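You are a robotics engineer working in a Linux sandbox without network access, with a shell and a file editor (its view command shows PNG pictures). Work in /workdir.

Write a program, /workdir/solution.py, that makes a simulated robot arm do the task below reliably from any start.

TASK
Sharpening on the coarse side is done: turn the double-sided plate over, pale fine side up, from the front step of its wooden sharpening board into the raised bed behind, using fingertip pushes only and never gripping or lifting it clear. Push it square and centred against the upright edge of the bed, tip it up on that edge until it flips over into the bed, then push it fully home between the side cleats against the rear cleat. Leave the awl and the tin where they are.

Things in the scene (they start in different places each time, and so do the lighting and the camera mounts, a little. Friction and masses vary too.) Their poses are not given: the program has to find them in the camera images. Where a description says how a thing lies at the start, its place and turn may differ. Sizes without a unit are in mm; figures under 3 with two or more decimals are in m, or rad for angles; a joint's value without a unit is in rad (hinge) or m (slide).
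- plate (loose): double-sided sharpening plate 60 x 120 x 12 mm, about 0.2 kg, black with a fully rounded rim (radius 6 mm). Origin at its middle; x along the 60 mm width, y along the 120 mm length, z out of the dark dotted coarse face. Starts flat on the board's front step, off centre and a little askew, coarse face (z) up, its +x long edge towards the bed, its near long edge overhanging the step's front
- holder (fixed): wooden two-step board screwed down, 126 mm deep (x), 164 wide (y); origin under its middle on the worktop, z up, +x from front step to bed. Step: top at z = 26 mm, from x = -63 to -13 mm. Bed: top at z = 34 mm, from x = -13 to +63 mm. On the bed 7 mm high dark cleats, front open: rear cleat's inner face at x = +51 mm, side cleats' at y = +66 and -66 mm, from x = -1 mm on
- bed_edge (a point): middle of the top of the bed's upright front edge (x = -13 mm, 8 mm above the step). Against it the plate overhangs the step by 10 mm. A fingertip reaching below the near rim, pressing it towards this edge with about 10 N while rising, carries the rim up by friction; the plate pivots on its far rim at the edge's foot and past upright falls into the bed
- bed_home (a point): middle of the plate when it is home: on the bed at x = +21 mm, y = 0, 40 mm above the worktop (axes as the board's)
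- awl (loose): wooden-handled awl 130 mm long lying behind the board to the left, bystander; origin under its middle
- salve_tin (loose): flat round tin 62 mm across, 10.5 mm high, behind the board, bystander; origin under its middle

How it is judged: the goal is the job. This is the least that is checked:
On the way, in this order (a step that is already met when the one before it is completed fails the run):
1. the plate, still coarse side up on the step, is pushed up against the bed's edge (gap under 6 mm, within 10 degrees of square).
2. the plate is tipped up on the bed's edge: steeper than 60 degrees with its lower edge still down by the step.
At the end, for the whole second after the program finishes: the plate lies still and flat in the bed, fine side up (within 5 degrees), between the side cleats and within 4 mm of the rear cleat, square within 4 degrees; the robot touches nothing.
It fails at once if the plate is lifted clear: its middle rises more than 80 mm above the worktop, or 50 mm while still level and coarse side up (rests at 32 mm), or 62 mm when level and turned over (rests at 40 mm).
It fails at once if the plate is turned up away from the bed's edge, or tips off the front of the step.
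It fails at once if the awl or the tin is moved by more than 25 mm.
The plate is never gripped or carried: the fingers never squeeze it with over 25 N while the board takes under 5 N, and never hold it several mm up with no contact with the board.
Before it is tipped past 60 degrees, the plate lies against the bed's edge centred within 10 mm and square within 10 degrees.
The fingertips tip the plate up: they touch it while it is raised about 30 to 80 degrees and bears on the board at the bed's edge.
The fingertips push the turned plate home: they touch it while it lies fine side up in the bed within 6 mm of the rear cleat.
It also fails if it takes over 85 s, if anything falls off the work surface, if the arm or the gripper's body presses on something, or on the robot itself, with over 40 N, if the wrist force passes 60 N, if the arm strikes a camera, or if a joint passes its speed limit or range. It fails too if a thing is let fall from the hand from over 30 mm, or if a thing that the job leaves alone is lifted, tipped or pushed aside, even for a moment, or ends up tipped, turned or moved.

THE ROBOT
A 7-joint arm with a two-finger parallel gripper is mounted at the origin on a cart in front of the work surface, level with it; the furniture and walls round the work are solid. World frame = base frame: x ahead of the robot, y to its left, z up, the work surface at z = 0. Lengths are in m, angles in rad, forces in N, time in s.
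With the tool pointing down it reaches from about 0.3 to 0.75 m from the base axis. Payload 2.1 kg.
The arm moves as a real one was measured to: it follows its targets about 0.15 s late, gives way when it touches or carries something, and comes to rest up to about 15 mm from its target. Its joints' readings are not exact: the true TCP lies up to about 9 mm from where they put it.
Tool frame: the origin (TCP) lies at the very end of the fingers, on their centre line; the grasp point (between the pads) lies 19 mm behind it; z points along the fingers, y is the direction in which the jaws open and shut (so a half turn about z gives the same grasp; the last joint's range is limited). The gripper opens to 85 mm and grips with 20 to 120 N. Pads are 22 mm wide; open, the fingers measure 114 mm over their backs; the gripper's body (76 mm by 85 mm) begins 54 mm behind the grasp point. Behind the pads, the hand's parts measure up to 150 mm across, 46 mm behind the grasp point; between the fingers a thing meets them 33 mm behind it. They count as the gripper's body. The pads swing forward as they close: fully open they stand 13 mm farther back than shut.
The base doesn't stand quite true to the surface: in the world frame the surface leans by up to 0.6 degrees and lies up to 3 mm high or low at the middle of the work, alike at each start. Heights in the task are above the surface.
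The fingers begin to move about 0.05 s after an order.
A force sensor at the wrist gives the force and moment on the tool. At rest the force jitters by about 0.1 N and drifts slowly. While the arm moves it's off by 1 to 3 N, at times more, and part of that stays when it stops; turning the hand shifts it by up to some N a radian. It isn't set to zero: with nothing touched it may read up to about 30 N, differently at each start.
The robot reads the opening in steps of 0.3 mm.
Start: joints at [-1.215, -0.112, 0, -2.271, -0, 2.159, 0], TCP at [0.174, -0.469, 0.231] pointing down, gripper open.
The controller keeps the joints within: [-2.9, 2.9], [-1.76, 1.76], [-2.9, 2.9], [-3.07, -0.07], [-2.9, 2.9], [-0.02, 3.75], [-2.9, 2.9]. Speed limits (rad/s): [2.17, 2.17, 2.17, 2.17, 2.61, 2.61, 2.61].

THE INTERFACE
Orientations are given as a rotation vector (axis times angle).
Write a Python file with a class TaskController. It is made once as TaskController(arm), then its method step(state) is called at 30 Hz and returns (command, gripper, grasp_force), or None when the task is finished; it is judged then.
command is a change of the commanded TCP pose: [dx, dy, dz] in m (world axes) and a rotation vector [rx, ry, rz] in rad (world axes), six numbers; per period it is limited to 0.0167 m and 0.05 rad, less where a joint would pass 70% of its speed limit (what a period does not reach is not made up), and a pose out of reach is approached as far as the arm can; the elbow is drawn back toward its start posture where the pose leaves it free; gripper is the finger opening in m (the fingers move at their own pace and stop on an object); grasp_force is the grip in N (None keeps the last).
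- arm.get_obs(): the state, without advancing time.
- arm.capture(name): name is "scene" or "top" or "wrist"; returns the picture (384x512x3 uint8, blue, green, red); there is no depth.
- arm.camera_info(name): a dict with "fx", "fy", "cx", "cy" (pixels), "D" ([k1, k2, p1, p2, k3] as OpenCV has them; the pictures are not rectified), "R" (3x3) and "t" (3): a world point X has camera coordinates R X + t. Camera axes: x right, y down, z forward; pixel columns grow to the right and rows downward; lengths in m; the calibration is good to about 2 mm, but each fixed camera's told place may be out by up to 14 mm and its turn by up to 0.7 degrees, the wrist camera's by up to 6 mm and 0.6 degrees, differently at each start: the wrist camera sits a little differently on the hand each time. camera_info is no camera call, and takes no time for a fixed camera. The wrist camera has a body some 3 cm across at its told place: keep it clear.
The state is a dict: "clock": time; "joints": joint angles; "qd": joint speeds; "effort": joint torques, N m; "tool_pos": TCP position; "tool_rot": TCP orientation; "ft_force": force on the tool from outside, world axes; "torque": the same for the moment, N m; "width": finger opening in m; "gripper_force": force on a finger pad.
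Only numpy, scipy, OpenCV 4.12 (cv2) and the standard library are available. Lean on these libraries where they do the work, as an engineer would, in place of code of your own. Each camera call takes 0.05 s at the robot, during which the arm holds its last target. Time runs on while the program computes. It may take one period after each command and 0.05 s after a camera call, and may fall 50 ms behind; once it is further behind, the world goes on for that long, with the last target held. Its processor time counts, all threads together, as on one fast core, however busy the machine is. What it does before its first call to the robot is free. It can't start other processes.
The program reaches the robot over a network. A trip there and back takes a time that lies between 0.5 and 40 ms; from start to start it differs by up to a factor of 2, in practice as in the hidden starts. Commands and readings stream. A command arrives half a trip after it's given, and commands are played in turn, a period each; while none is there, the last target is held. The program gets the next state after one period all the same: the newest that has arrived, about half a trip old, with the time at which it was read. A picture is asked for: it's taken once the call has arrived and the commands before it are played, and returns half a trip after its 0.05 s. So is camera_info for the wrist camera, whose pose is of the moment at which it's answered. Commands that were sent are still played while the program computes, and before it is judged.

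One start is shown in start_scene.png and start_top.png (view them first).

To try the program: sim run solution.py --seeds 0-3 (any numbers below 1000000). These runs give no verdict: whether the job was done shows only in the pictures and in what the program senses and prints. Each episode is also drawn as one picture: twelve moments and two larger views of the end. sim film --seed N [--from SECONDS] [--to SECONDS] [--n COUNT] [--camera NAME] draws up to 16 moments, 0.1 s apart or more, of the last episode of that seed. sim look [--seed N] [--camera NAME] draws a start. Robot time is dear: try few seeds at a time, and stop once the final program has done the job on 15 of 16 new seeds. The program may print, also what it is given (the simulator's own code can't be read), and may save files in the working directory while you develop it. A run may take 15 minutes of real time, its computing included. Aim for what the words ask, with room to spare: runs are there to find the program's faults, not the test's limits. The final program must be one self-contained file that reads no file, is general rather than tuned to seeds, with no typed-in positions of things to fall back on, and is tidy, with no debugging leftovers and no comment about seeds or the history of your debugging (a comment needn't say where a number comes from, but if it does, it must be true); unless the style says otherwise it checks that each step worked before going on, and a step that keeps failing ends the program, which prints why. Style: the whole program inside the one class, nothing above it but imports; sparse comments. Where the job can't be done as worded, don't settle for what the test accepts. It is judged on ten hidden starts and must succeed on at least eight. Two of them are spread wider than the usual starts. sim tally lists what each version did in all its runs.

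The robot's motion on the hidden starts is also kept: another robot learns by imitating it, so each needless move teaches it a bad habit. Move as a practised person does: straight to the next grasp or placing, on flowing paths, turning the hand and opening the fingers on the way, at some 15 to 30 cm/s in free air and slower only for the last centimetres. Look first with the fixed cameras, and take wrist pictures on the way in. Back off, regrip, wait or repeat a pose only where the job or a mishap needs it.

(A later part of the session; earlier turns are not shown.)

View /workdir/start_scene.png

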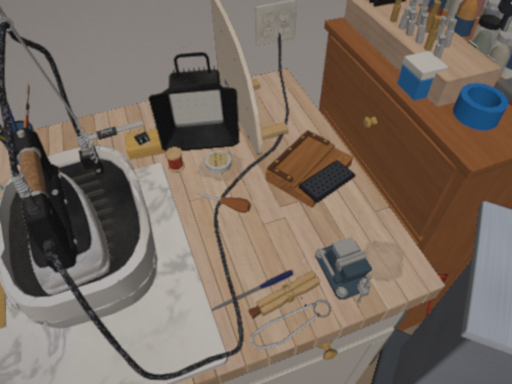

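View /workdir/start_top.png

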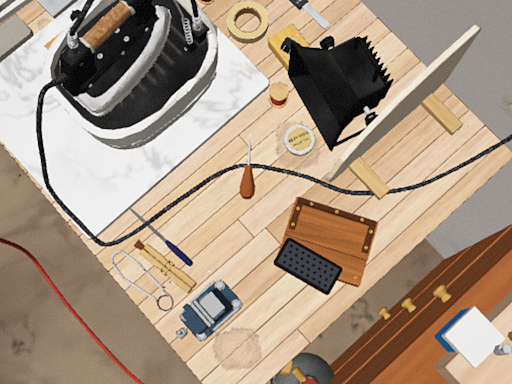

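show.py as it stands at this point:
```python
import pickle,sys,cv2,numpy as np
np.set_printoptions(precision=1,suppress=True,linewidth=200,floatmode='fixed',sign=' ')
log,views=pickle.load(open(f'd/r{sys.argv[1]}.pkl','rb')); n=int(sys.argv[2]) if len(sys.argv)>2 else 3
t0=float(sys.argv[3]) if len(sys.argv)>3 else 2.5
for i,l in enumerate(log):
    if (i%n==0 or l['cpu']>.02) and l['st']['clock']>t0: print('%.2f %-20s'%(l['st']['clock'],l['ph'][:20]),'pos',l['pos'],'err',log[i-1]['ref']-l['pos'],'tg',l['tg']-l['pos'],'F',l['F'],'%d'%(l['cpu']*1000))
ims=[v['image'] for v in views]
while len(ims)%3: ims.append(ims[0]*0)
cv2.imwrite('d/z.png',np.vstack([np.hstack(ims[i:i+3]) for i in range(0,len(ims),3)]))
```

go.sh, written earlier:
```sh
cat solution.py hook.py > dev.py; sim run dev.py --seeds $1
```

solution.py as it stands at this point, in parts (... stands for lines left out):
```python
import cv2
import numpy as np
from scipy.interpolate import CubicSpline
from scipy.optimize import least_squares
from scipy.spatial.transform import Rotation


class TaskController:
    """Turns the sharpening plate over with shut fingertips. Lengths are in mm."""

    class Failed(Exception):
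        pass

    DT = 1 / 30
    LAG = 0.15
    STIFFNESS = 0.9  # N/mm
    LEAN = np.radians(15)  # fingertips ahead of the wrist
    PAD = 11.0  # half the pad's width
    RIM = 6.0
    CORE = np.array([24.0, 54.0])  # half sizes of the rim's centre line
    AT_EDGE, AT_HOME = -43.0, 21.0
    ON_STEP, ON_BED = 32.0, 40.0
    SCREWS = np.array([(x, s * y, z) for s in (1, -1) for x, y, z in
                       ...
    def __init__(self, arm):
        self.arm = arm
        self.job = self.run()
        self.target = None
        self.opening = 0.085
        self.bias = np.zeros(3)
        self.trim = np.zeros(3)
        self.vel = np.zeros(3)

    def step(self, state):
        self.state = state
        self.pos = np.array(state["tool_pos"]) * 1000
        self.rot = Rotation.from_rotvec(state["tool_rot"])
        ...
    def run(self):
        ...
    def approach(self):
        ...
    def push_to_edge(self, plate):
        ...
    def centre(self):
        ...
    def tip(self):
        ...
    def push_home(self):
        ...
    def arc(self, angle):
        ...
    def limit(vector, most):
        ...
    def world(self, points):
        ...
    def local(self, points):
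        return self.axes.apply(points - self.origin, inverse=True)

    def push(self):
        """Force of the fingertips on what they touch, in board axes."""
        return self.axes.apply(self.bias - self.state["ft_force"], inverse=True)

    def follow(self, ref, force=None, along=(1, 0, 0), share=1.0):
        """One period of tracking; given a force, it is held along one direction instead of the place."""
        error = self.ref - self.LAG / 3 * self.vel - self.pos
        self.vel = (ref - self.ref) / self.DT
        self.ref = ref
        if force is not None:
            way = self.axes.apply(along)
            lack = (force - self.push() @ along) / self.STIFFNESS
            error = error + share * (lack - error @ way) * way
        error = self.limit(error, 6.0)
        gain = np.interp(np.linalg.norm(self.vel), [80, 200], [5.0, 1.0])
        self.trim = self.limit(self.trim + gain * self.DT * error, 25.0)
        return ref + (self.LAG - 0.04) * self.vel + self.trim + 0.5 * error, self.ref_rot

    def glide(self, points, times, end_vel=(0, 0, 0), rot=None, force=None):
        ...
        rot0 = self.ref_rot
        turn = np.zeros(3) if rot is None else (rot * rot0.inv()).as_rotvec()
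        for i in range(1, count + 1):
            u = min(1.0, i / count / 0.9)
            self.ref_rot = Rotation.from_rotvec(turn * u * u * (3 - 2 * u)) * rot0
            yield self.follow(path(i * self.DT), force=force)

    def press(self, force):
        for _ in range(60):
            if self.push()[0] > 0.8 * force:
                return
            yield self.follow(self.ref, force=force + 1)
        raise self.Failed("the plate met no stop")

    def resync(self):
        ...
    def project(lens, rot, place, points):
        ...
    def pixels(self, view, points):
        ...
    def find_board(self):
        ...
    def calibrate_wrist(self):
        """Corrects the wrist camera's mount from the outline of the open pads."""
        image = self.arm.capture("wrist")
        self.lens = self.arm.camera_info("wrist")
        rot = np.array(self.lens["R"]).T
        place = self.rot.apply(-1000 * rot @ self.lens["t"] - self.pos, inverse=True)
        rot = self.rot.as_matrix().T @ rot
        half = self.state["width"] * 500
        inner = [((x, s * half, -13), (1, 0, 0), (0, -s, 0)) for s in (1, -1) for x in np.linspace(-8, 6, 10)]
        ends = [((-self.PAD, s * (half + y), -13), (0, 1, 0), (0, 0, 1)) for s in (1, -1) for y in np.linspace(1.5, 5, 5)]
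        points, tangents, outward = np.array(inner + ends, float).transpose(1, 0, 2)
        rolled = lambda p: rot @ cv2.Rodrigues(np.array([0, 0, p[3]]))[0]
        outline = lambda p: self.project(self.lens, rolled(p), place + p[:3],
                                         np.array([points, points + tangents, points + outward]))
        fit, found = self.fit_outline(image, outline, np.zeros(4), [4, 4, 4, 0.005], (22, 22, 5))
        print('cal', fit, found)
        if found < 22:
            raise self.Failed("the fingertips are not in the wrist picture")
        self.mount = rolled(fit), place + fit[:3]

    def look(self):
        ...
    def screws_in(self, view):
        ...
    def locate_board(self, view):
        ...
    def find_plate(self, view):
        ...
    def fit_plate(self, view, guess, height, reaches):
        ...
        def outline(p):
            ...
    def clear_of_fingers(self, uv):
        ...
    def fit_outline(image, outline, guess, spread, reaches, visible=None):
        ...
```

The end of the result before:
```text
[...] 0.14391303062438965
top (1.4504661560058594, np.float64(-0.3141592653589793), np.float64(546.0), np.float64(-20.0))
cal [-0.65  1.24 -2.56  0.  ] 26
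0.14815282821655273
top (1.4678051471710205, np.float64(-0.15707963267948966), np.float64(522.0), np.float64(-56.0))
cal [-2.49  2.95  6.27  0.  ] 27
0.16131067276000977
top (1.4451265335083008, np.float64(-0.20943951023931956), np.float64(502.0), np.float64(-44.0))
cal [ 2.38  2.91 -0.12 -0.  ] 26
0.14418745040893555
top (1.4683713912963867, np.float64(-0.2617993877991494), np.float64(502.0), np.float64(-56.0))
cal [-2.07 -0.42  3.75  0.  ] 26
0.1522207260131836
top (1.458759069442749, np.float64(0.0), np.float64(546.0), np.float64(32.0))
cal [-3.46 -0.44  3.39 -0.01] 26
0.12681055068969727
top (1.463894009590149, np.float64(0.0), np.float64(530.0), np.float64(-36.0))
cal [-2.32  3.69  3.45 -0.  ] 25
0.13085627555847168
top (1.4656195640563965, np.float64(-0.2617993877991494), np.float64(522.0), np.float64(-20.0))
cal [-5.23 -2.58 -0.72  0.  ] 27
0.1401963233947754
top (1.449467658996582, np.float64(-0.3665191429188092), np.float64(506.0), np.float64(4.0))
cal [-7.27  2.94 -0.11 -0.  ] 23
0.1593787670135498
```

```bash
cd /workdir; sed -i 's/if found < 22/if found < 16/' solution.py; bash go.sh 0; python3 show.py 0 3 0
```

View /workdir/d/z.png

```text
seed 0: ran (13.82 s)
  peaks (forces smoothed over 0.04 s; joint_speed as a share of its limit): {'wrist_N': 28.54, 'joint_speed': 0.69}
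  printed:
    top (1.439021110534668, np.float64(-0.3665191429188092), np.float64(562.0), np.float64(-60.0))
    cal [-5.3   3.    3.53  0.  ] 24
    board [ 2.05  3.22  0.45 -0.03 -0.01  0.03] 8 [68.3  0.5  0.2  0.5  1.2  0.6  0.5  0.4  0.1]
    found 80
    plate [-53.08  23.61  -0.04]
    found 4
    centred [-58.14   4.4   -0.4 ] [-79.53  -1.74  16.36]
    found 16
    flipped [-7.32  2.27 -0.  ]
    home [-29.63   1.12  36.19]
    board [ 1.03 -1.27 -1.75  0.   -0.02  0.01] 6 [ 2.1  0.8  0.4 34.5  1.4  0.5  0.5 34.  94.4]
    found 10
    end [22.3   7.99  0.05]
    LOG 0
seed 0 drawn, picture: /workdir/pics/film_14_0.png
1 run
0.24 approach/glide       pos [-215.7 -520.4  229.8] err [ 0.6  2.8  0.1] tg [  2.6  12.2   0.5] F [-0.9 -8.0 12.1] 0
0.34 approach/glide       pos [-215.4 -520.0  229.7] err [  2.0  10.4   0.5] tg [  6.3  30.9   1.3] F [ 0.0 -7.4 11.4] 0
0.44 approach/glide       pos [-212.7 -514.3  228.0] err [  2.0  17.5   2.5] tg [  7.4  46.1   4.1] F [-0.2 -5.8 11.3] 0
0.54 approach/glide       pos [-206.6 -498.0  226.1] err [-0.4 18.2  4.9] tg [  5.2  52.9   7.4] F [-0.1 -6.6 13.8] 0
0.64 approach/glide       pos [-199.9 -474.6  226.6] err [-2.7 15.6  4.8] tg [  2.6  54.8   7.7] F [-0.1 -8.5 12.1] 0
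0.74 approach/glide       pos [-195.5 -448.9  229.2] err [-2.0 14.1  2.3] tg [  3.3  56.7   4.6] F [ 0.8 -6.3 12.0] 0
0.84 approach/glide       pos [-193.1 -421.8  231.7] err [ 1.3 13.8 -0.4] tg [  8.6  59.2   0.3] F [ 0.1 -6.7 11.6] 0
0.94 approach/glide       pos [-189.3 -392.9  232.4] err [ 3.7 14.1 -1.5] tg [12.6 61.8 -2.0] F [ 0.9 -6.0 12.5] 0
1.04 approach/glide       pos [-182.6 -361.7  230.9] err [ 3.6 13.9 -0.9] tg [12.9 63.1 -1.7] F [ 0.5 -8.0 11.4] 0
1.14 approach/glide       pos [-174.9 -328.9  228.4] err [  2.8  13.3   0.1] tg [11.8 63.2 -0.8] F [ 0.7 -8.1 12.1] 0
1.24 approach/glide       pos [-167.8 -295.8  226.4] err [  2.7  13.3   0.1] tg [11.8 63.4 -1.6] F [ 1.9 -7.6 12.6] 0
1.34 approach/glide       pos [-161.5 -262.7  224.9] err [ 3.6 13.7 -1.2] tg [13.0 63.5 -4.3] F [ 2.1 -7.3 13.8] 0
1.44 approach/glide       pos [-155.5 -229.3  223.0] err [ 4.6 13.5 -2.7] tg [14.5 62.3 -7.6] F [ 1.0 -5.6 12.5] 0
1.54 approach/glide       pos [-149.5 -195.9  219.7] err [ 5.5 12.7 -3.6] tg [15.8 59.6 -9.9] F [ 2.6 -7.7 12.4] 0
1.64 approach/glide       pos [-142.2 -167.6  218.5] err [ 4.9 15.9 -7.3] tg [ 14.7  62.4 -16.5] F [ 1.4 -5.6  9.4] 0
1.74 approach/glide       pos [-137.6 -136.2  213.4] err [ 6.7 14.3 -7.7] tg [ 17.1  57.7 -18.2] F [ 2.0 -6.5 12.2] 0
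1.84 approach/glide       pos [-133.6 -104.9  205.7] err [ 8.6 10.7 -6.1] tg [ 19.4  49.4 -16.7] F [ 2.1 -6.8 13.4] 0
1.94 approach/glide       pos [-128.7  -77.3  198.2] err [ 9.0  8.1 -5.3] tg [ 19.4  42.0 -16.2] F [ 1.0 -7.2 13.2] 1
2.04 approach/glide       pos [-124.3  -55.3  190.5] err [ 9.2  8.1 -4.8] tg [ 19.5  37.4 -16.2] F [ 1.9 -6.6 13.5] 0
2.14 approach/glide       pos [-119.5  -37.3  183.8] err [ 8.4  8.5 -5.6] tg [ 18.3  32.9 -18.1] F [ 3.6 -6.1 12.9] 0
2.24 approach/glide       pos [-114.7  -21.2  176.9] err [ 6.6  6.6 -6.7] tg [ 16.3  24.9 -20.9] F [ 2.1 -5.4 12.8] 0
2.34 approach/glide       pos [-110.9   -8.2  168.5] err [ 4.8  3.2 -6.7] tg [ 14.0  13.9 -22.3] F [ 2.4 -6.9 12.9] 0
2.44 approach/glide       pos [-108.1    0.0  158.5] err [ 3.0 -0.3 -5.5] tg [ 11.3   1.4 -21.6] F [ 2.8 -7.0 13.7] 0
2.48 push_to_edge/glide   pos [-105.4   -1.8  156.3] err [ 0.4  1.8 -6.3] tg [ 10.3   0.3 -21.6] F [ 3.0 -6.9 13.0] 113
2.61 push_to_edge/glide   pos [-103.8   -0.4  142.3] err [ 0.6 -1.7  2.5] tg [  7.5   0.8 -11.8] F [ 2.7 -6.1 14.0] 0
2.71 push_to_edge/glide   pos [-102.6   -2.1  135.3] err [-1.1  2.7 -2.3] tg [  4.7   8.2 -18.4] F [ 2.7 -5.4 13.7] 0
2.81 push_to_edge/glide   pos [-102.1   -1.5  130.2] err [ -2.2   5.7 -10.5] tg [  2.3  14.4 -32.6] F [ 2.5 -5.6 12.6] 0
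2.91 push_to_edge/glide   pos [-103.1    1.9  121.4] err [ -2.0   6.5 -16.2] tg [  2.5  16.0 -41.3] F [ 1.6 -5.0 11.9] 0
3.01 push_to_edge/glide   pos [-106.6    7.0  105.6] err [  0.6   5.8 -15.2] tg [  6.0  15.8 -41.7] F [ 3.5 -4.5 12.5] 1
3.11 push_to_edge/glide   pos [-110.8   11.8   86.7] err [  4.0   5.4 -11.0] tg [ 12.2  15.8 -36.7] F [ 2.6 -6.9 13.7] 1
3.21 push_to_edge/glide   pos [-112.1   16.2   70.4] err [ 4.9  4.8 -8.5] tg [ 15.4  15.0 -32.1] F [ 3.7 -5.5 13.6] 0
3.31 push_to_edge/glide   pos [-108.4   19.2   57.3] err [ 0.9  4.8 -7.7] tg [ 11.0  14.9 -29.2] F [ 2.0 -5.2 13.4] 0
3.41 push_to_edge/glide   pos [-104.3   22.4   45.0] err [-2.9  3.4 -5.5] tg [  5.0  12.8 -23.8] F [ 2.6 -5.0 12.7] 0
3.51 push_to_edge/glide   pos [-103.7   26.5   32.7] err [-2.6 -0.0 -1.2] tg [  4.2   7.1 -14.3] F [ 1.9 -6.4 14.0] 0
3.61 push_to_edge/glide   pos [-105.4   29.4   22.8] err [ 0.3 -3.0  2.8] tg [ 8.4  1.0 -4.0] F [ 3.1 -6.6 14.8] 0
3.71 push_to_edge/glide   pos [-105.2   29.0   17.9] err [ 1.8 -3.2  3.4] tg [11.4 -1.1  1.4] F [ 3.2 -6.0 14.0] 0
3.81 push_to_edge/glide   pos [-101.4   25.9   18.2] err [-0.1 -0.8  0.4] tg [ 8.8  2.1  0.1] F [ 2.4 -5.9 13.7] 0
3.91 push_to_edge/glide   pos [-96.9  23.0  19.5] err [-2.3  1.8 -2.3] tg [ 4.4  7.0 -3.1] F [ 1.9 -5.9 13.4] 0
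4.01 push_to_edge/glide   pos [-95.0  21.9  19.9] err [-1.5  2.7 -3.3] tg [ 4.6  9.8 -5.8] F [-0.1  0.1 -0.4] 0
4.11 push_to_edge/glide   pos [-95.5  23.4  19.4] err [ 2.2  1.2 -3.1] tg [10.2  8.5 -6.8] F [ 0.1  0.0 -0.5] 0
4.21 push_to_edge/glide   pos [-94.8  25.5  18.4] err [ 4.9 -0.9 -2.3] tg [15.6  5.3 -6.7] F [ 0.5 -0.2 -0.4] 0
4.31 push_to_edge/glide   pos [-90.5  26.3  17.6] err [ 4.0 -1.7 -1.7] tg [15.3  3.3 -6.5] F [ 0.6 -0.3  0.2] 0
4.41 push_to_edge/glide   pos [-84.8  25.5  16.7] err [ 1.2 -0.8 -0.7] tg [10.7  4.0 -5.6] F [ 1.3 -0.8 -0.9] 0
4.51 push_to_edge/glide   pos [-80.0  23.7  15.4] err [-1.2  1.0  0.6] tg [ 5.0  6.8 -3.5] F [ 0.4  0.1 -0.6] 0
4.61 push_to_edge/press   pos [-79.8  24.1  13.9] err [-0.6  0.6  2.1] tg [ 8.9  6.6 -0.5] F [ 0.7  0.0 -0.4] 0
4.71 push_to_edge/press   pos [-79.4  24.7  13.6] err [-0.9  0.1  2.4] tg [ 9.5  5.9  1.1] F [ 3.3  1.6 -1.2] 0
4.81 centre/glide         pos [-79.1  24.8  13.6] err [-1.2 -0.3  2.4] tg [ 4.2  4.6  2.4] F [ 9.8  3.2 -5.4] 1
4.91 centre/glide         pos [-79.3  24.9  13.3] err [-1.0 -1.2  2.7] tg [ 5.8  2.3  4.0] F [ 5.7  1.5 -3.7] 0
5.01 centre/glide         pos [-79.3  25.0  13.1] err [-1.0 -2.6  2.9] tg [ 6.1 -1.1  5.7] F [ 5.9  0.9 -3.6] 0
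5.11 centre/glide         pos [-79.3  24.8  13.3] err [-1.1 -4.3  2.7] tg [ 5.3 -5.4  6.9] F [ 6.6 -0.9 -1.7] 0
5.21 centre/glide         pos [-79.4  24.3  13.4] err [-1.0 -6.0  2.7] tg [  6.5 -10.6   8.1] F [ 5.0 -2.5 -0.1] 0
5.31 centre/glide         pos [-79.4  21.2  13.3] err [-1.0 -5.3  2.7] tg [  6.6 -12.0   9.6] F [ 5.5 -2.6  0.6] 0
5.41 centre/glide         pos [-79.4  15.3  13.3] err [-0.9 -2.0  2.7] tg [ 6.1 -8.1 10.9] F [ 6.4 -2.5  1.4] 0
5.51 centre/glide         pos [-79.5   9.9  13.9] err [-0.8  0.7  2.1] tg [ 6.6 -3.4 11.2] F [ 5.8 -1.3  0.6] 0
5.61 centre/glide         pos [-79.5   7.3  15.5] err [-0.8  0.7  0.5] tg [ 6.8 -2.1  9.4] F [ 5.7 -2.0  0.5] 0
5.71 centre/glide         pos [-79.4   6.6  17.2] err [-0.9 -1.0 -1.2] tg [ 7.2 -3.9  6.5] F [ 5.3 -1.8  0.2] 0
5.81 centre/glide         pos [-79.4   5.5  18.0] err [-0.9 -2.0 -2.0] tg [ 7.5 -5.4  4.3] F [ 5.4 -2.6  0.1] 0
5.91 centre/glide         pos [-79.4   3.3  17.6] err [-0.9 -1.4 -1.6] tg [ 7.9 -4.4  4.0] F [ 5.3 -2.4  0.1] 0
6.01 centre/glide         pos [-79.5   0.1  17.0] err [-0.8  0.6 -1.0] tg [ 8.1 -0.5  4.4] F [ 5.7 -2.5  0.1] 0
6.11 centre/glide         pos [-79.5  -2.0  16.6] err [-0.8  2.0 -0.5] tg [ 8.3  3.5  4.7] F [ 5.8 -1.9  0.4] 0
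6.21 centre               pos [-79.5  -1.9  16.5] err [-0.8  1.9 -0.5] tg [ 8.4  4.4  4.6] F [ 5.8 -0.3  0.4] 0
6.31 centre               pos [-79.5  -1.8  16.4] err [-0.8  1.8 -0.4] tg [ 8.4  5.1  4.5] F [ 5.9  0.6  0.3] 0
6.34 tip                  pos [-79.5  -1.7  16.4] err [-0.8  1.7 -0.4] tg [ 9.4  5.4  4.8] F [ 5.7  0.6  0.3] 59
6.47 tip                  pos [-79.5  -1.6  16.3] err [ 0.0  1.6  0.0] tg [ 9.4  5.8  6.2] F [ 5.7  1.0  0.2] 0
6.58 tip                  pos [-79.5  -1.6  16.3] err [-0.1  1.6  1.3] tg [ 8.7  6.4  9.5] F [ 6.6  1.7  0.4] 0
6.67 tip                  pos [-79.5  -1.3  16.2] err [-0.0  1.3  3.7] tg [  8.6   6.8  14.9] F [ 6.9  2.1  0.4] 0
6.78 tip                  pos [-79.4  -0.7  16.7] err [ 0.0  0.7  6.3] tg [  8.3   6.4  21.8] F [ 7.9  2.3  0.9] 0
6.88 tip                  pos [-79.0   0.1  19.5] err [ 0.2 -0.1  7.4] tg [  8.0   5.3  26.9] F [ 8.9  2.6  0.3] 0
6.97 tip                  pos [-77.9   1.7  25.9] err [-0.1 -1.7  5.3] tg [  6.8   2.3  26.6] F [ 8.7  2.7 -0.4] 1
7.08 tip                  pos [-74.9   3.5  35.9] err [-1.9 -3.5 -0.1] tg [ 4.7 -1.9 18.1] F [ 5.4  1.7 -1.1] 0
7.17 tip                  pos [-69.1   5.1  47.5] err [-5.9 -5.1 -7.0] tg [ 1.0 -4.3  7.3] F [ 0.9 -0.6 -0.9] 0
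7.28 tip                  pos [-65.2   4.2  54.2] err [-7.6 -4.2 -9.1] tg [-1.9 -4.0  2.6] F [ 0.4 -0.5 -0.2] 0
7.38 tip                  pos [-64.3   3.3  55.2] err [-6.0 -3.3 -5.6] tg [-2.1 -4.0  3.6] F [ 1.5 -1.1 -0.6] 0
7.47 tip                  pos [-64.2   3.3  55.2] err [-3.2 -3.3 -1.7] tg [-1.3 -5.8  5.6] F [ 2.3 -1.1 -1.0] 0
7.58 tip                  pos [-63.7   3.1  55.8] err [-0.7 -3.1  1.3] tg [ 0.8 -7.3  8.5] F [ 1.6 -1.7 -0.1] 0
7.67 tip                  pos [-62.5   1.6  57.4] err [ 1.0 -1.6  2.6] tg [ 2.6 -6.2 10.2] F [ 1.3 -1.1  0.4] 0
7.78 tip/glide            pos [-60.5  -1.2  60.3] err [ 2.1  1.2  2.1] tg [ 5.5 -1.9  9.1] F [ 0.8 -0.7  0.5] 0
7.88 tip/glide            pos [-57.9  -3.0  64.1] err [ 3.5  3.0 -0.2] tg [ 9.1  2.2  4.7] F [ 0.7 -0.4  0.1] 0
7.97 tip/glide            pos [-54.1  -2.8  67.7] err [ 4.5  2.8 -3.0] tg [12.1  3.4 -1.4] F [ 1.0  0.7  0.0] 0
8.07 tip/glide            pos [-49.7  -2.1  70.7] err [ 5.3  2.1 -5.6] tg [14.6  3.2 -7.9] F [ 0.8 -0.4 -0.0] 1
8.18 tip/glide            pos [-44.5  -1.5  72.0] err [ 5.5  1.5 -6.9] tg [ 15.8   3.1 -12.3] F [ 1.2 -0.0 -1.2] 0
8.28 tip/glide            pos [-38.8  -0.5  70.3] err [ 5.0  0.5 -5.4] tg [ 16.3   2.1 -13.4] F [ 0.4 -0.1 -0.9] 0
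8.38 tip/glide            pos [-32.9   0.7  66.3] err [ 4.1 -0.7 -1.6] tg [15.4  0.2 -9.2] F [ 0.4  0.6 -0.5] 0
8.47 tip/glide            pos [-26.6   1.8  62.3] err [ 2.3 -1.8  2.3] tg [12.3 -2.2 -2.8] F [ 0.5  0.1 -0.4] 0
8.57 tip/glide            pos [-20.1   2.0  60.3] err [-0.3 -2.0  4.1] tg [ 6.8 -3.6  1.8] F [-0.2 -0.1  0.6] 0
8.68 tip/glide            pos [-15.1   1.1  61.0] err [-2.3 -1.1  3.2] tg [ 1.1 -2.9  2.5] F [-0.5  0.1  0.4] 0
8.78 tip/glide            pos [-12.3   0.0  62.6] err [-3.0 -0.0  1.4] tg [-3.0 -1.4  0.8] F [-1.0 -0.1 -0.5] 0
8.88 tip/glide            pos [-11.9  -0.2  62.9] err [-2.4  0.2  1.1] tg [-5.1 -1.1  1.0] F [ 0.1  0.0  0.1] 0
9.04 push_home/glide      pos [-12.2  -0.3  62.7] err [-2.9  0.3  1.2] tg [-11.1  -0.7   1.7] F [ 0.1 -0.1 -0.4] 0
9.14 push_home/glide      pos [-12.4  -0.3  62.6] err [-6.9  0.3  1.1] tg [-21.9  -0.6   1.7] F [-0.5 -0.1 -0.9] 0
9.24 push_home/glide      pos [-16.3   0.2  61.0] err [-9.4 -0.2  2.0] tg [-29.8  -1.3   3.1] F [-1.0 -0.2 -0.3] 0
9.34 push_home/glide      pos [-26.8   0.7  58.2] err [-6.4 -0.7  3.3] tg [-27.3  -2.3   5.8] F [-0.9 -0.5 -0.1] 0
9.44 push_home/glide      pos [-40.1   0.5  56.8] err [ 0.0 -0.5  2.3] tg [-15.1  -2.3   5.0] F [ 0.6 -0.5 -1.0] 0
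9.54 push_home/glide      pos [-50.3  -0.6  57.9] err [ 5.2  0.6 -2.5] tg [-2.7 -0.7 -2.7] F [ 0.7 -0.2  0.4] 0
9.64 push_home/glide      pos [-54.6  -2.3  59.2] err [ 6.5  2.3 -8.1] tg [  3.0   1.9 -11.1] F [-0.0  0.2 -1.2] 0
9.74 push_home/glide      pos [-55.4  -4.1  57.7] err [  5.8   4.1 -10.4] tg [  5.2   5.1 -14.2] F [-0.1  0.2 -1.0] 0
9.84 push_home/glide      pos [-56.0  -4.5  53.3] err [ 6.0  4.5 -8.1] tg [  8.0   6.9 -10.6] F [ 0.0  0.1 -1.2] 0
9.88 push_home/glide      pos [-56.4  -4.2  51.3] err [ 6.4  4.2 -6.3] tg [ 9.4  7.1 -9.4] F [ 0.4  0.1 -0.7] 54
10.01 push_home/glide      pos [-56.6  -1.9  44.8] err [ 6.7  1.9 -0.3] tg [13.3  5.0 -2.5] F [ 0.9 -0.2  0.5] 0
10.11 push_home/glide      pos [-54.2  -0.5  43.7] err [ 5.1  0.5 -0.8] tg [14.7  3.4 -3.7] F [ 0.5  0.0  0.1] 0
10.21 push_home/glide      pos [-49.4   0.2  44.9] err [ 1.7 -0.2 -4.1] tg [11.5  2.4 -9.9] F [ 0.8 -0.2 -0.5] 0
10.31 push_home/glide      pos [-45.5  -0.2  44.6] err [-0.2  0.2 -6.0] tg [  8.9   2.9 -14.9] F [-0.3  0.2 -1.0] 0
10.41 push_home/glide      pos [-44.5  -1.6  40.4] err [ 1.5  1.6 -3.8] tg [ 11.8   5.5 -12.9] F [ 0.7 -0.0 -1.2] 0
10.51 push_home/glide      pos [-44.6  -1.7  34.6] err [ 4.7  1.7  0.6] tg [18.2  6.6 -5.6] F [ 2.2  0.7 -1.7] 0
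10.61 push_home/glide      pos [-43.3  -0.9  30.2] err [ 7.0  0.9  4.1] tg [ 23.7   5.9   1.7] F [ 3.7  0.8 -0.4] 0
10.71 push_home/glide      pos [-37.7   0.3  30.1] err [ 5.0 -0.3  4.0] tg [ 23.0   4.2   4.3] F [ 5.8  0.7 -2.1] 0
10.81 push_home/glide      pos [-33.1   1.2  32.0] err [ 4.1 -1.2  2.1] tg [ 22.3   2.4   3.1] F [14.3  1.4 -7.4] 0
10.91 push_home/glide      pos [-33.0   1.2  32.2] err [ 7.2 -1.2  2.3] tg [ 28.6   1.8   4.5] F [15.6  0.7 -7.4] 0
11.01 push_home/glide      pos [-32.7   1.2  32.4] err [ 9.6 -1.2  2.4] tg [ 33.0   1.6   5.3] F [19.7  0.4 -8.6] 0
11.11 push_home/glide      pos [-32.3   1.1  32.9] err [11.2 -1.1  2.3] tg [ 36.3   1.4   5.5] F [ 23.4   0.9 -10.5] 0
11.21 push_home/glide      pos [-31.3   1.0  34.7] err [11.2 -1.0  0.8] tg [ 37.6   1.2   3.6] F [ 26.0   0.8 -14.9] 1
11.31 push_home/glide      pos [-19.0   1.4  42.0] err [-11.0  -0.3  -5.7] tg [-16.7  -0.6  -7.1] F [ 0.9  0.6 -1.1] 0
11.41 push_home/glide      pos [-6.6 -0.9 45.6] err [-24.7   1.8  -8.2] tg [-34.7   1.7  -8.6] F [-5.5  0.2 -4.5] 0
11.51 push_home/glide      pos [-11.7  -0.3  45.0] err [-21.8   0.9  -5.1] tg [-35.5   0.8  -3.6] F [ -5.7   1.5 -12.1] 0
11.61 push_home/glide      pos [-24.7   0.4  44.0] err [-11.6  -0.1   0.6] tg [-28.6  -0.2   5.2] F [  1.9   3.0 -10.5] 0
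11.71 push_home/glide      pos [-40.7   1.5  41.0] err [ 1.6 -1.5 10.9] tg [-11.9  -2.4  24.6] F [ 1.2  0.4  0.1] 0
11.81 push_home/glide      pos [-49.2   2.4  42.9] err [ 7.5 -2.5 19.5] tg [-4.0 -3.6 39.2] F [ 2.2  0.4  1.6] 0
11.91 push_home/glide      pos [-45.5   3.1  56.3] err [ 1.4 -3.3 19.1] tg [-9.9 -4.9 43.1] F [-1.2 -0.2 -0.1] 0
12.01 push_home/glide      pos [-41.2   1.7  75.5] err [-4.8 -1.9 14.1] tg [-18.0  -3.9  39.6] F [-0.3  0.4  0.8] 0
12.11 push_home/glide      pos [-40.6  -0.3  95.8] err [-7.0  0.2  7.7] tg [-22.9  -1.1  30.2] F [-1.0  0.3 -0.4] 0
12.21 push_home/glide      pos [-44.8  -0.9 113.6] err [-4.0  0.8  2.2] tg [-19.9   0.2  17.9] F [-0.8  0.8 -1.4] 0
12.31 push_home/glide      pos [-51.5  -0.4 126.4] err [ 1.9  0.4 -1.4] tg [-10.4  -0.3   5.2] F [-0.0 -0.1 -1.2] 0
12.41 push_home/glide      pos [-56.6   0.0 133.5] err [ 6.7 -0.0 -3.8] tg [-1.6 -0.9 -6.2] F [ 1.3 -0.5 -1.0] 0
12.44                      pos [-56.7   2.0 137.3] err [ 6.7 -2.0 -7.3] tg [-1.0 -0.9 -7.3] F [ 1.1 -0.4 -1.4] 71
```

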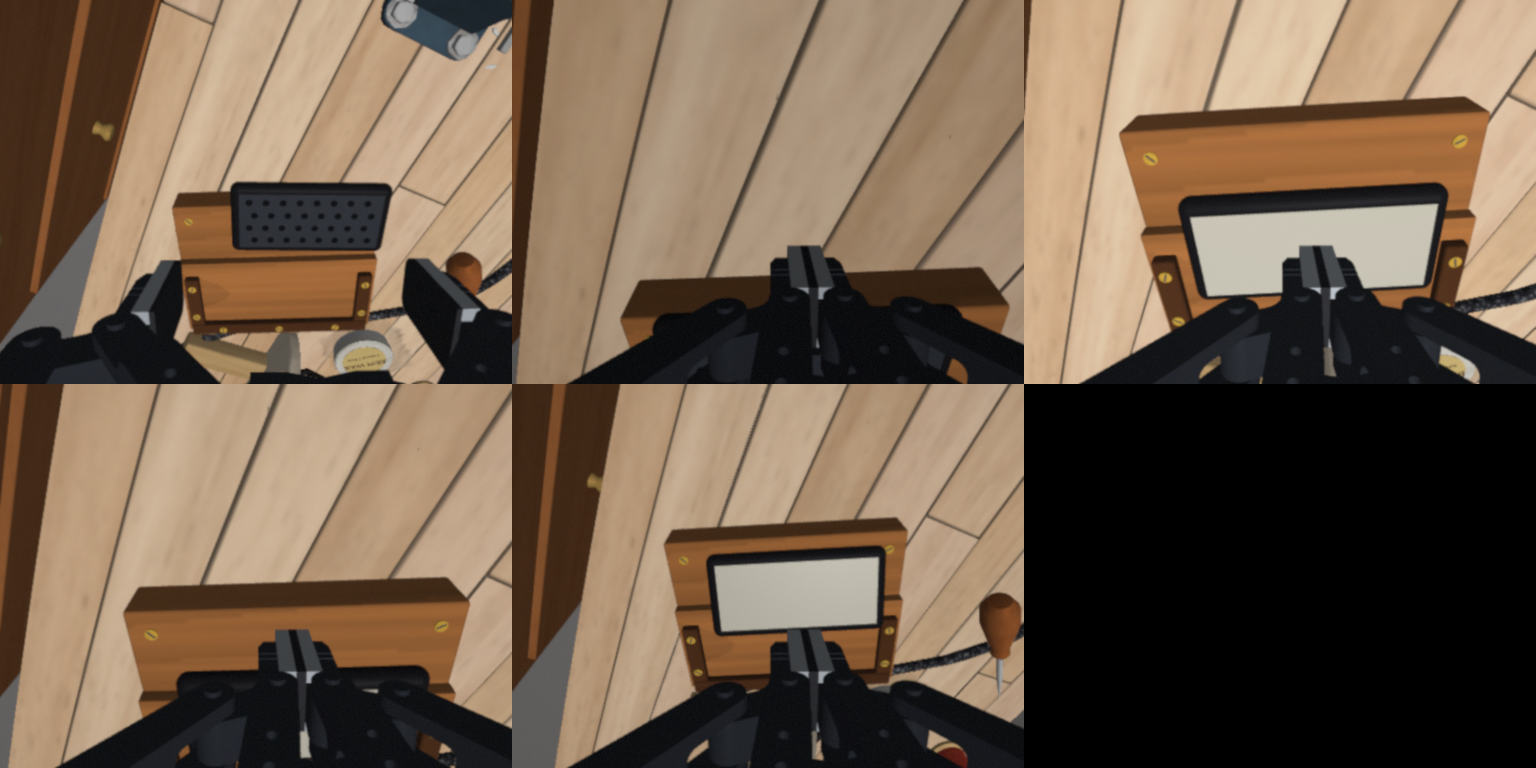

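```bash
cd /workdir; which gcc cc; cat > model.py <<'E'
import pickle,numpy as np
from scipy.spatial.transform import Rotation as R
import cv2
DH=list(zip((0,0,0,.0825,-.0825,0,.088),(.333,0,.316,0,.384,0,0),(0,-1,1,1,-1,1,1)))
L=[(4.97,(0.0039,0.0021,-0.0476),(.703,.707,.009)),(.647,(-.003,-.0287,.0035),(.008,.028,.026)),(3.229,(.0275,.039,-.0665),(.037,.036,.011)),(3.588,(-.053,.104,.0275),(.026,.0196,.028)),(1.226,(-.012,.041,-.038),(.0355,.029,.0086)),(1.667,(.06,-.014,-.0105),(.002,.0044,.0054)),(1.9,(.005,0,.125),(.02,.018,.006))]
def kin(q,mass=False):
    Rm=np.eye(3);p=np.zeros(3);Z=[];P=[];M=np.zeros((7,7))
    for i,((a,d,al),t) in enumerate(zip(DH,q)):
        c,s=np.cos(t),np.sin(t); ca=float(al==0)
        p=p+Rm@[a,-d*al,d*ca]; Rm=Rm@np.array([[c,-s,0],[s*ca,c*ca,-al],[s*al,c*al,ca]])
        Z.append(Rm[:,2]);P.append(p)
        if mass:
            m,cm,I=L[i]; Jv=np.cross(Z,p+Rm@cm-np.array(P)).T; Jw=Rm.T@np.array(Z).T
            M[:i+1,:i+1]+=m*Jv.T@Jv+Jw.T@np.diag(I)@Jw
    tcp=p+Rm[:,2]*.2804
    Jf=np.vstack([np.cross(Z,p+Rm[:,2]*.107-np.array(P)).T,np.array(Z).T])
    J=np.vstack([np.cross(Z,tcp-np.array(P)).T,np.array(Z).T])
    return tcp,Rm,J,Jf,M
def ik(q,p,Rt,q0,k):
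    J=kin(q)[2]; q=q+k*(np.eye(7)-np.linalg.pinv(J)@J)@(q0-q)
    for _ in range(2):
        x,Rm,J,_,_=kin(q); q=q+np.linalg.pinv(J)@np.r_[p-x,cv2.Rodrigues(Rt@Rm.T)[0].ravel()]
    return q
def load(name):
    d=pickle.load(open(f'd/{name}.pkl','rb'))[0]
    if name=='e1': return [(s,p,r) for s,p,r in d]
    return [(l['st'],l['wt']/1000,l['tr']) for l in d]
if __name__=='__main__':
  np.set_printoptions(precision=3,suppress=True,linewidth=200)
  d=load('e1'); q0=d[0][0]['joints']; off=kin(q0)[1].T@R.from_rotvec(d[0][0]['tool_rot']).as_matrix(); print(off)
  for k in (0.005,.01,.02,.05):
    q=q0.copy(); print(k)
    for i,(s,p,r) in enumerate(d):
        q=ik(q,p,R.from_rotvec(r).as_matrix()@off.T,q0,k)
        if i%100==99: print(q-s['joints'])
E
python3 model.py
```

```text
[[ 1.  0. -0.]
 [-0.  1. -0.]
 [ 0.  0.  1.]]
0.005
[-0.2   -0.022  0.209  0.011  0.125  0.009 -0.072]
[-0.465  0.095  0.455  0.058 -0.269 -0.03   0.224]
[-0.467  0.059  0.432  0.04  -0.37  -0.036  0.256]
[-0.423  0.021  0.378  0.04  -0.405 -0.049  0.285]
[-0.428  0.029  0.413  0.039 -0.297 -0.075  0.201]
[-0.417 -0.003  0.396  0.    -0.302 -0.034  0.244]
[-0.444 -0.016  0.423 -0.    -0.226 -0.048  0.145]
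0.01
[-0.191 -0.02   0.2    0.011  0.119  0.009 -0.067]
[-0.429  0.089  0.42   0.056 -0.25  -0.025  0.211]
[-0.38   0.045  0.35   0.033 -0.301 -0.019  0.208]
[-0.322  0.01   0.285  0.03  -0.312 -0.03   0.218]
[-0.363  0.022  0.351  0.035 -0.248 -0.066  0.167]
[-0.379 -0.007  0.36  -0.002 -0.277 -0.03   0.227]
[-0.424 -0.018  0.403 -0.001 -0.214 -0.046  0.137]
0.02
[-0.179 -0.018  0.188  0.011  0.11   0.01  -0.061]
[-0.385  0.082  0.377  0.053 -0.228 -0.019  0.196]
[-0.305  0.036  0.279  0.027 -0.241 -0.006  0.165]
[-0.254  0.004  0.223  0.024 -0.246 -0.018  0.17 ]
[-0.351  0.02   0.339  0.034 -0.239 -0.064  0.16 ]
[-0.382 -0.007  0.364 -0.002 -0.28  -0.03   0.228]
[-0.427 -0.018  0.406 -0.001 -0.216 -0.047  0.138]
0.05
[-0.166 -0.015  0.174  0.01   0.1    0.011 -0.054]
[-0.319  0.073  0.314  0.05  -0.197 -0.011  0.174]
[-0.258  0.032  0.236  0.023 -0.204  0.001  0.139]
[-0.216  0.002  0.19   0.021 -0.209 -0.013  0.143]
[-0.355  0.021  0.343  0.034 -0.242 -0.064  0.162]
[-0.39  -0.006  0.371 -0.001 -0.285 -0.031  0.232]
[-0.43  -0.018  0.408 -0.001 -0.217 -0.047  0.139]
which: no gcc in (/usr/local/sbin:/usr/local/bin:/usr/sbin:/usr/bin:/sbin:/bin)
which: no cc in (/usr/local/sbin:/usr/local/bin:/usr/sbin:/usr/bin:/sbin:/bin)
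```

```bash
cd /workdir; cat > m2.py <<'E'
from model import *
np.set_printoptions(precision=3,suppress=True,linewidth=200)
d=load('e1'); q0=d[0][0]['joints']
for k in (.01,.02,.03,.05):
    q=q0.copy(); print(k)
    for i,(s,p,r) in enumerate(d):
        t=q.copy(); t[2]=0
        q=ik(q,p,R.from_rotvec(r).as_matrix(),t,k)
        if i%70==69: print(q-s['joints'],s['joints'][2])
E
python3 m2.py
```

```text
0.01
[-0.033  0.056  0.112  0.045  0.026  0.052  0.012] 0.4013977550006543
[-0.18  -0.002  0.188  0.007  0.038  0.018 -0.008] 0.30790618663471675
[-0.211  0.019  0.202  0.014 -0.11   0.002  0.095] 0.17448930853167716
[-0.235  0.03   0.217  0.019 -0.162  0.006  0.108] 0.024004579141812334
[-0.223  0.029  0.193  0.03  -0.242 -0.002  0.17 ] -0.05831363749746292
[-0.294 -0.014  0.28  -0.001 -0.171 -0.051  0.114] -0.08857193931506635
[-0.242  0.015  0.235  0.033 -0.156 -0.053  0.101] -0.08219934373689682
[-0.216 -0.016  0.201 -0.012 -0.138 -0.005  0.089] -0.08232302974887416
[-0.192 -0.018  0.173 -0.01  -0.143 -0.01   0.115] -0.08373636966256305
[-0.19  -0.031  0.18  -0.009 -0.08  -0.029  0.041] -0.09538324316990278
[-0.157  0.017  0.148  0.004 -0.072  0.015  0.042] -0.08832512398668935
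0.02
[ 0.007  0.065  0.07   0.044 -0.005  0.055  0.034] 0.4013977550006543
[-0.024  0.006  0.026  0.008 -0.012  0.016  0.028] 0.30790618663471675
[-0.026  0.008  0.024  0.007 -0.036  0.016  0.042] 0.17448930853167716
[-0.075  0.021  0.069  0.011 -0.045  0.023  0.023] 0.024004579141812334
[-0.098  0.023  0.083  0.019 -0.107  0.016  0.071] -0.05831363749746292
[-0.164 -0.019  0.158 -0.006 -0.085 -0.041  0.052] -0.08857193931506635
[-0.132  0.011  0.131  0.029 -0.072 -0.044  0.042] -0.08219934373689682
[-0.117 -0.019  0.107 -0.015 -0.072  0.002  0.041] -0.08232302974887416
[-0.11  -0.02   0.096 -0.013 -0.09  -0.004  0.076] -0.08373636966256305
[-0.12  -0.032  0.114 -0.011 -0.041 -0.025  0.012] -0.09538324316990278
[-0.101  0.017  0.095  0.002 -0.038  0.018  0.018] -0.08832512398668935
0.03
[ 0.044  0.071  0.032  0.043 -0.032  0.058  0.054] 0.4013977550006543
[ 0.082  0.01  -0.083  0.008 -0.042  0.015  0.049] 0.30790618663471675
[ 0.065  0.005 -0.065  0.005  0.     0.022  0.016] 0.17448930853167716
[-0.014  0.019  0.012  0.008  0.001  0.028 -0.01 ] 0.024004579141812334
[-0.06   0.022  0.05   0.016 -0.063  0.021  0.039] -0.05831363749746292
[-0.129 -0.02   0.126 -0.007 -0.062 -0.038  0.035] -0.08857193931506635
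[-0.106  0.01   0.106  0.028 -0.052 -0.042  0.028] -0.08219934373689682
[-0.096 -0.019  0.089 -0.016 -0.058  0.003  0.031] -0.08232302974887416
[-0.097 -0.02   0.084 -0.014 -0.081 -0.003  0.07 ] -0.08373636966256305
[-0.111 -0.032  0.106 -0.011 -0.036 -0.025  0.009] -0.09538324316990278
[-0.093  0.016  0.088  0.002 -0.034  0.018  0.015] -0.08832512398668935
0.05
[ 0.106  0.081 -0.033  0.042 -0.076  0.061  0.086] 0.4013977550006543
[ 0.201  0.013 -0.206  0.009 -0.074  0.013  0.072] 0.30790618663471675
[ 0.135  0.004 -0.131  0.003  0.027  0.026 -0.003] 0.17448930853167716
[ 0.021  0.018 -0.02   0.007  0.027  0.03  -0.03 ] 0.024004579141812334
[-0.045  0.022  0.037  0.015 -0.046  0.023  0.026] -0.05831363749746292
[-0.119 -0.02   0.116 -0.007 -0.055 -0.038  0.03 ] -0.08857193931506635
[-0.095  0.01   0.096  0.027 -0.044 -0.041  0.022] -0.08219934373689682
[-0.089 -0.019  0.082 -0.016 -0.053  0.003  0.028] -0.08232302974887416
[-0.094 -0.02   0.082 -0.014 -0.08  -0.003  0.069] -0.08373636966256305
[-0.109 -0.032  0.104 -0.011 -0.035 -0.025  0.008] -0.09538324316990278
[-0.09   0.016  0.085  0.002 -0.032  0.019  0.013] -0.08832512398668935
```

```bash
cd /workdir; cat > m3.py <<'E'
import os; os.environ['OPENBLAS_NUM_THREADS']='1'
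from model import *
from scipy.optimize import least_squares
from scipy.interpolate import interp1d
from multiprocessing import Pool
np.set_printoptions(precision=3,suppress=True,linewidth=200)
h=1/120
def prep(name,t0,t1):
    d=load(name); t=np.array([s['clock'] for s,_,_ in d]); Q=np.array([s['joints'] for s,_,_ in d])
    for i in range(len(t)-2,-1,-1):
        if t[i+1]-t[i]>.05 and (name=='e1' or True): pass
    qf=interp1d(t,Q,axis=0,bounds_error=False,fill_value=(Q[0],Q[-1]))
    # the logged state is the one before a capture: such commands left one period before the next state
    tc=np.r_[t[1:]-1/30,t[-1]]
    C=np.array([ik(qf(ti+.17),p,R.from_rotvec(r).as_matrix(),0,0) for ti,(s,p,r) in zip(tc,d)])
    ts=np.arange(t0,t1,h); K=[kin(qf(x),True) for x in ts]
    return dict(ts=ts,tc=tc,C=C,q=qf(ts),J=np.array([k[2] for k in K]),Jf=np.array([k[3] for k in K]),M=np.array([k[4] for k in K]))
Kq=np.array([40,30,50,25,35,25,10.]);Dq=np.array([4,6,5,5,3,2,1.])
def mats(x,J,Jf,M):
    Jx=Jf+(J-Jf)*x[7]; T=np.swapaxes(Jx,-1,-2)
    K=T@np.diag([750*x[1]]*3+[15*x[8]]*3)@Jx+np.diag(Kq*x[2]); D=T@np.diag([37*x[3]]*3+[2*x[3]]*3)@Jx+np.diag(Dq*x[4]+x[9])
    return K,D,M*x[5]+np.eye(7)*x[6]
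def adv(q,v,c,K,D,M,fr,ext=0):
    A=M/h+D+K*h; b=M@v/h+K@(c-q)+ext; w=v
    w=np.linalg.solve(A+np.diag(fr/(abs(w)+.02)),b)
    for _ in range(3): w=np.linalg.solve(A+np.diag(fr/(abs(w)+3e-4)),b)
    return q+h*w,w
def sim(x,s):
    K,D,M=mats(x,s['J'],s['Jf'],s['M']); tc=s['tc']; C=s['C']
    tt=np.c_[tc-1/30+1e-4,tc].ravel(); CC=np.stack([np.vstack([C[:1],C[:-1]]),C],1).reshape(-1,7); tt=np.maximum.accumulate(tt)+np.arange(len(tt))*1e-9
    c=interp1d(tt,CC,axis=0,bounds_error=False,fill_value=(C[0],C[-1]))(s['ts']-x[0])
    q=s['q'][0];v=np.zeros(7);o=[]
    for i in range(len(c)):
        o.append(q); q,v=adv(q,v,c[i],K[i],D[i],M[i],x[10:17])
    e=np.einsum('nij,nj->ni',s['J'],np.array(o)-s['q']); return e[::4]*[1000,1000,1000,100,100,100]
def res(x): return np.concatenate([sim(x,s).ravel() for s in S])
if __name__=='__main__':
    S=[prep('e1',.2,12.1),prep('e1',14.9,27),prep('r0',.25,4.4),prep('r0',7.4,10.4)]
    x0=np.array([.04,1,1,1,1,1,.1,0,1,.5,1,1,1.2,2,.5,1.8,.45]); sg=np.array([.03,.3,.3,.5,.5,.3,.2,.5,.5,1]+[.6]*7)
    f=lambda x,r:np.r_[r,(x-x0)/sg*3]
    with Pool(4) as P:
        def jac(x):
            X=[x]+[x+np.eye(17)[i]*sg[i]*.05 for i in range(17)]; r=[f(a,b) for a,b in zip(X,P.map(res,X))]
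            return np.array([(r[i+1]-r[0])/(sg[i]*.05) for i in range(17)]).T
        r=least_squares(lambda x:f(x,res(x)),x0,jac,x_scale=sg,max_nfev=20,bounds=(np.r_[[0]*7,-1,[0]*9],np.inf))
    print(r.x); np.save('d/x.npy',r.x)
    for s in S: print(sim(x0,s).std(0),sim(r.x,s).std(0),sim(r.x,s).mean(0))
E
time python3 m3.py
```

```text
[ 0.099  1.006  1.067  1.219  1.048  1.269  0.124 -0.023  1.016  0.003  1.309  1.269  1.119  1.257  1.161  1.018  0.644]
[4.935 7.539 2.29  0.635 0.627 1.185] [0.505 0.742 0.604 0.225 0.188 0.175] [-0.262  0.274  1.404  0.098 -0.153 -0.225]
[1.165 1.101 1.247 0.178 0.427 0.212] [0.612 0.627 0.642 0.096 0.124 0.219] [-0.614  0.594  2.064  0.096  0.147 -0.141]
[ 6.581 10.198  4.758  1.066  0.974  1.6  ] [0.773 0.972 1.242 0.265 0.098 0.367] [-0.379  0.54   0.422 -0.136 -0.124 -0.218]
[2.681 1.417 2.434 0.351 0.949 0.313] [0.763 0.653 0.56  0.198 0.173 0.17 ] [ 0.112  0.207  0.169  0.053 -0.125 -0.503]

real	1m18.441s
user	2m45.872s
sys	0m1.178s
```

```bash
cd /workdir; python3 - <<'E'
s=open('solution.py').read()
a=s.index('    def follow('); b=s.index('    def press(')
s=s[:a]+'''    def jacobians(self):
        """Jacobians of the TCP and of the flange, in metres."""
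        rot, place, axes, places = np.eye(3), np.zeros(3), [], []
        for (a, d, twist), q in zip(self.LINKS, self.state["joints"]):
            rot = rot @ cv2.Rodrigues(np.array([twist * np.pi / 2, 0, 0]))[0]
            place = place + rot @ (a, 0, d)
            rot = rot @ cv2.Rodrigues(np.array([0, 0, q]))[0]
            axes.append(rot[:, 2])
            places.append(place)
        return [np.c_[np.cross(axes, place + reach * axes[-1] - places), axes].T for reach in (0.2804, 0.107)]

    def give(self, twist):
        """How far the soft arm trails its target at this twist, through damping and joint friction."""
        tool, flange = self.jacobians()
        qd = np.array(self.state["qd"])
        qd = qd + np.linalg.pinv(tool) @ (twist - tool @ qd)
        self.rubbing = np.clip(self.rubbing + qd * self.DT / self.SLIP, -1, 1)
        spring = flange.T * self.TOOL_SPRING @ flange + np.diag(self.JOINT_SPRING)
        damper = flange.T * self.TOOL_DAMPER @ flange + np.diag(self.JOINT_DAMPER)
        return tool @ np.linalg.solve(spring, damper @ qd + self.JOINT_FRICTION * self.rubbing)

    def follow(self, ref, rot=None, force=None, along=(1, 0, 0), share=1.0):
        """One period of tracking; given a force, it is held along one direction instead of the place."""
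        rot = self.ref_rot if rot is None else rot
        vel, spin = (ref - self.ref) / self.DT, (rot * self.ref_rot.inv()).as_rotvec() / self.DT
        self.acc += 0.6 * ((vel - self.vel) / self.DT - self.acc)
        self.ref, self.ref_rot, self.vel = ref, rot, vel
        self.trail = [*self.trail[-self.DELAY:], ref]
        error = self.trail[0] - self.pos
        if force is not None:
            way = self.axes.apply(along)
            lack = (force - self.push() @ along) / self.STIFFNESS
            error = error + share * (0.7 * lack - error @ way) * way
        error = self.limit(error, 5.0)
        gain = np.interp(np.linalg.norm(vel), [60, 160], [self.KI, 0.5])
        self.trim = self.limit(self.trim + gain * self.DT * error, 20.0)
        give = self.give(np.r_[vel / 1000, spin])
        return (ref + 1000 * give[:3] + self.INERTIA * self.acc + self.trim + self.KP * error,
                Rotation.from_rotvec(give[3:]) * rot)

    def glide(self, points, times, end_vel=(0, 0, 0), rot=None, force=None):
        count = max(2, round(times[-1] / self.DT))
        times = np.r_[0, times] * count * self.DT / times[-1]
        ends = [[(1, np.array(vel, float)), (2, np.zeros(3))] for vel in (self.vel, end_vel)]
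        path = make_interp_spline(times, [self.ref, *points], k=5, bc_type=ends)
        rot0 = self.ref_rot
        turn = np.zeros(3) if rot is None else (rot * rot0.inv()).as_rotvec()
        for i in range(1, count + 1):
            u = min(1.0, i / count / 0.9)
            yield self.follow(path(i * self.DT), Rotation.from_rotvec(turn * u * u * (3 - 2 * u)) * rot0, force)

'''+s[b:]
s=s.replace('import CubicSpline','import make_interp_spline')
s=s.replace('''    LAG = 0.15
''','''    LINKS = ((0, 0.333, 0), (0, 0, -1), (0, 0.316, 1), (0.0825, 0, 1), (-0.0825, 0.384, -1), (0, 0, 1), (0.088, 0, 1))
    TOOL_SPRING, TOOL_DAMPER = np.repeat([750, 15], 3), np.repeat([45, 2.4], 3)
    JOINT_SPRING, JOINT_DAMPER = (43, 32, 53, 27, 37, 27, 11), (4.2, 6.3, 5.2, 5.2, 3.1, 2.1, 1.0)
    JOINT_FRICTION = np.array([1.2, 1.2, 1.0, 1.15, 1.05, 0.95, 0.55])
    INERTIA = 0.012  # s^2
    DELAY = 3  # periods
    SLIP, KI, KP = 0.001, 2.0, 0.2
''')
s=s.replace('''        self.vel = np.zeros(3)

''','''        self.vel = np.zeros(3)
        self.acc = np.zeros(3)
        self.rubbing = np.zeros(7)
        self.trail = []

''',1)
open('solution.py','w').write(s)
E
cat > bench.py <<'E'
import os; os.environ['OPENBLAS_NUM_THREADS']='1'
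from model import *
from m3 import mats,adv,h
from solution import TaskController as T
from multiprocessing import Pool
import itertools,sys
np.set_printoptions(precision=1,suppress=True,linewidth=200,floatmode='fixed',sign=' ')
X=np.load('d/x.npy'); q0=np.array([-1.215,-0.108,0,-2.2703,0,2.1592,0])
class B(T):
    def run(s):
        s.axes=R.from_euler('z',s.yaw); s.origin=np.array([530.,-40,0])
        yield from s.approach()
        W=s.world
        yield from s.glide([W([-105,22,45]),W([-98,22,17])],[.8,1.4],s.axes.apply([25,0,-5]))
        yield from s.glide([W([-80,22,16])],[.9])
        yield from s.glide([W([-80,0,16])],[1.3])
        for u in np.linspace(0,1,40)[1:]: yield s.follow(W(s.arc(.96*u*u*(2-u))))
        yield from s.glide([W([-38,0,65]),W([-15,0,64])],[.5,1.2])
        yield from s.glide([W([-40,0,58]),W([-46,0,38]),W([-20,0,36])],[.6,1.2,2.3])
        yield from s.glide([W([-50,0,130])],[1.2])
def go(a):
    par,fs,yaw=a; c=B(None); c.yaw=yaw
    for k,v in par.items(): setattr(c,k,v)
    q=q0.copy();v=np.zeros(7);qc=q0.copy();p,Rm=kin(q)[:2];buf=[qc]*8;o=[];qn=q0.copy()
    while 1:
        x,Rx,J,Jf,M=kin(q,True)
        r=c.step(dict(tool_pos=x,tool_rot=R.from_matrix(Rx).as_rotvec(),joints=q,qd=v,ft_force=np.zeros(3)))
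        if r is None: break
        o.append((c.local(c.pos),c.local(c.trail[0]),c.local(c.target)))
        p=p+r[0][:3];Rm=R.from_rotvec(r[0][3:]).as_matrix()@Rm;t=qc.copy();t[2]=-.08
        n=ik(qc,p,Rm,t,.02); buf+=[qc+(n-qc)*i/4 for i in (1,2,3,4)]; qc=n
        K,D,M=mats(X,J,Jf,M)
        for i in range(4): q,v=adv(q,v,buf.pop(0),K,D,M,X[10:]*fs)
    return np.array(o)
def sc(par):
    E=[(lambda o:o[100:,0]-o[100:,1])(go((par,fs,yaw))) for fs,yaw in((1,-.3),(.7,0),(1.3,.1))]
    return np.r_[[np.sqrt((e**2).mean(0)) for e in E]].ravel(),np.abs(np.vstack(E)).max(0)
if __name__=='__main__':
    if len(sys.argv)>1:
        for i,(a,b,c) in enumerate(go((eval(sys.argv[1]),1,-.3))):
            if i%4==0: print(i,a,b-a,c-a)
    else:
        base=dict(KI=2,KP=.2,SLIP=.001,INERTIA=.012,DELAY=3)
        P=[base]+[dict(base,**{k:v}) for k,vs in dict(KI=(0,1,3),KP=(0,.5),SLIP=(.0003,.003),INERTIA=(0,.006,.018),DELAY=(2,4)).items() for v in vs]
        for p,r in zip(P,Pool(4).map(sc,P)): print(p,*r)
E
time python3 bench.py
```

```text
{'KI': 2, 'KP': 0.2, 'SLIP': 0.001, 'INERTIA': 0.012, 'DELAY': 3} [ 0.7  1.0  1.0  1.2  0.7  1.2  1.5  1.3  0.9] [ 5.7  3.7  3.3]
{'KI': 0, 'KP': 0.2, 'SLIP': 0.001, 'INERTIA': 0.012, 'DELAY': 3} [ 1.1  1.2  0.9  1.1  0.7  1.2  2.0  1.3  0.9] [ 6.4  3.1  3.0]
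{'KI': 1, 'KP': 0.2, 'SLIP': 0.001, 'INERTIA': 0.012, 'DELAY': 3} [ 0.7  0.9  0.9  1.2  0.7  1.2  1.6  1.3  0.9] [ 5.8  3.5  3.2]
{'KI': 3, 'KP': 0.2, 'SLIP': 0.001, 'INERTIA': 0.012, 'DELAY': 3} [ 0.8  1.0  1.1  1.3  0.7  1.2  1.5  1.2  1.0] [ 5.4  3.9  3.4]
{'KI': 2, 'KP': 0, 'SLIP': 0.001, 'INERTIA': 0.012, 'DELAY': 3} [ 0.8  1.2  1.1  1.4  0.8  1.4  1.8  1.4  1.1] [ 6.0  3.9  3.6]
{'KI': 2, 'KP': 0.5, 'SLIP': 0.001, 'INERTIA': 0.012, 'DELAY': 3} [ 0.7  0.9  0.9  1.1  0.6  1.0  1.3  1.2  0.8] [ 5.2  3.7  4.2]
{'KI': 2, 'KP': 0.2, 'SLIP': 0.0003, 'INERTIA': 0.012, 'DELAY': 3} [ 0.6  1.0  0.9  1.1  0.7  1.1  1.5  1.2  0.9] [ 5.7  3.4  3.1]
{'KI': 2, 'KP': 0.2, 'SLIP': 0.003, 'INERTIA': 0.012, 'DELAY': 3} [ 0.9  1.1  1.3  1.5  0.8  1.4  1.6  1.4  1.1] [ 5.9  4.8  3.7]
{'KI': 2, 'KP': 0.2, 'SLIP': 0.001, 'INERTIA': 0, 'DELAY': 3} [ 1.3  1.0  2.1  1.6  0.6  2.0  1.9  1.4  1.8] [ 6.3  4.3  7.1]
{'KI': 2, 'KP': 0.2, 'SLIP': 0.001, 'INERTIA': 0.006, 'DELAY': 3} [ 0.9  1.0  1.4  1.3  0.6  1.5  1.7  1.3  1.3] [ 6.0  4.0  5.0]
{'KI': 2, 'KP': 0.2, 'SLIP': 0.001, 'INERTIA': 0.018, 'DELAY': 3} [ 0.8  1.0  0.9  1.3  0.8  1.3  1.6  1.3  0.9] [ 5.5  3.8  4.4]
{'KI': 2, 'KP': 0.2, 'SLIP': 0.001, 'INERTIA': 0.012, 'DELAY': 2} [ 1.2  1.2  1.4  1.3  0.8  1.4  2.1  1.4  1.5] [ 7.1  4.0  4.8]
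{'KI': 2, 'KP': 0.2, 'SLIP': 0.001, 'INERTIA': 0.012, 'DELAY': 4} [ 0.9  0.9  1.4  1.7  0.6  1.9  1.3  1.2  1.2] [ 4.7  3.7  6.5]

real	0m34.304s
user	1m35.698s
sys	0m0.262s
```

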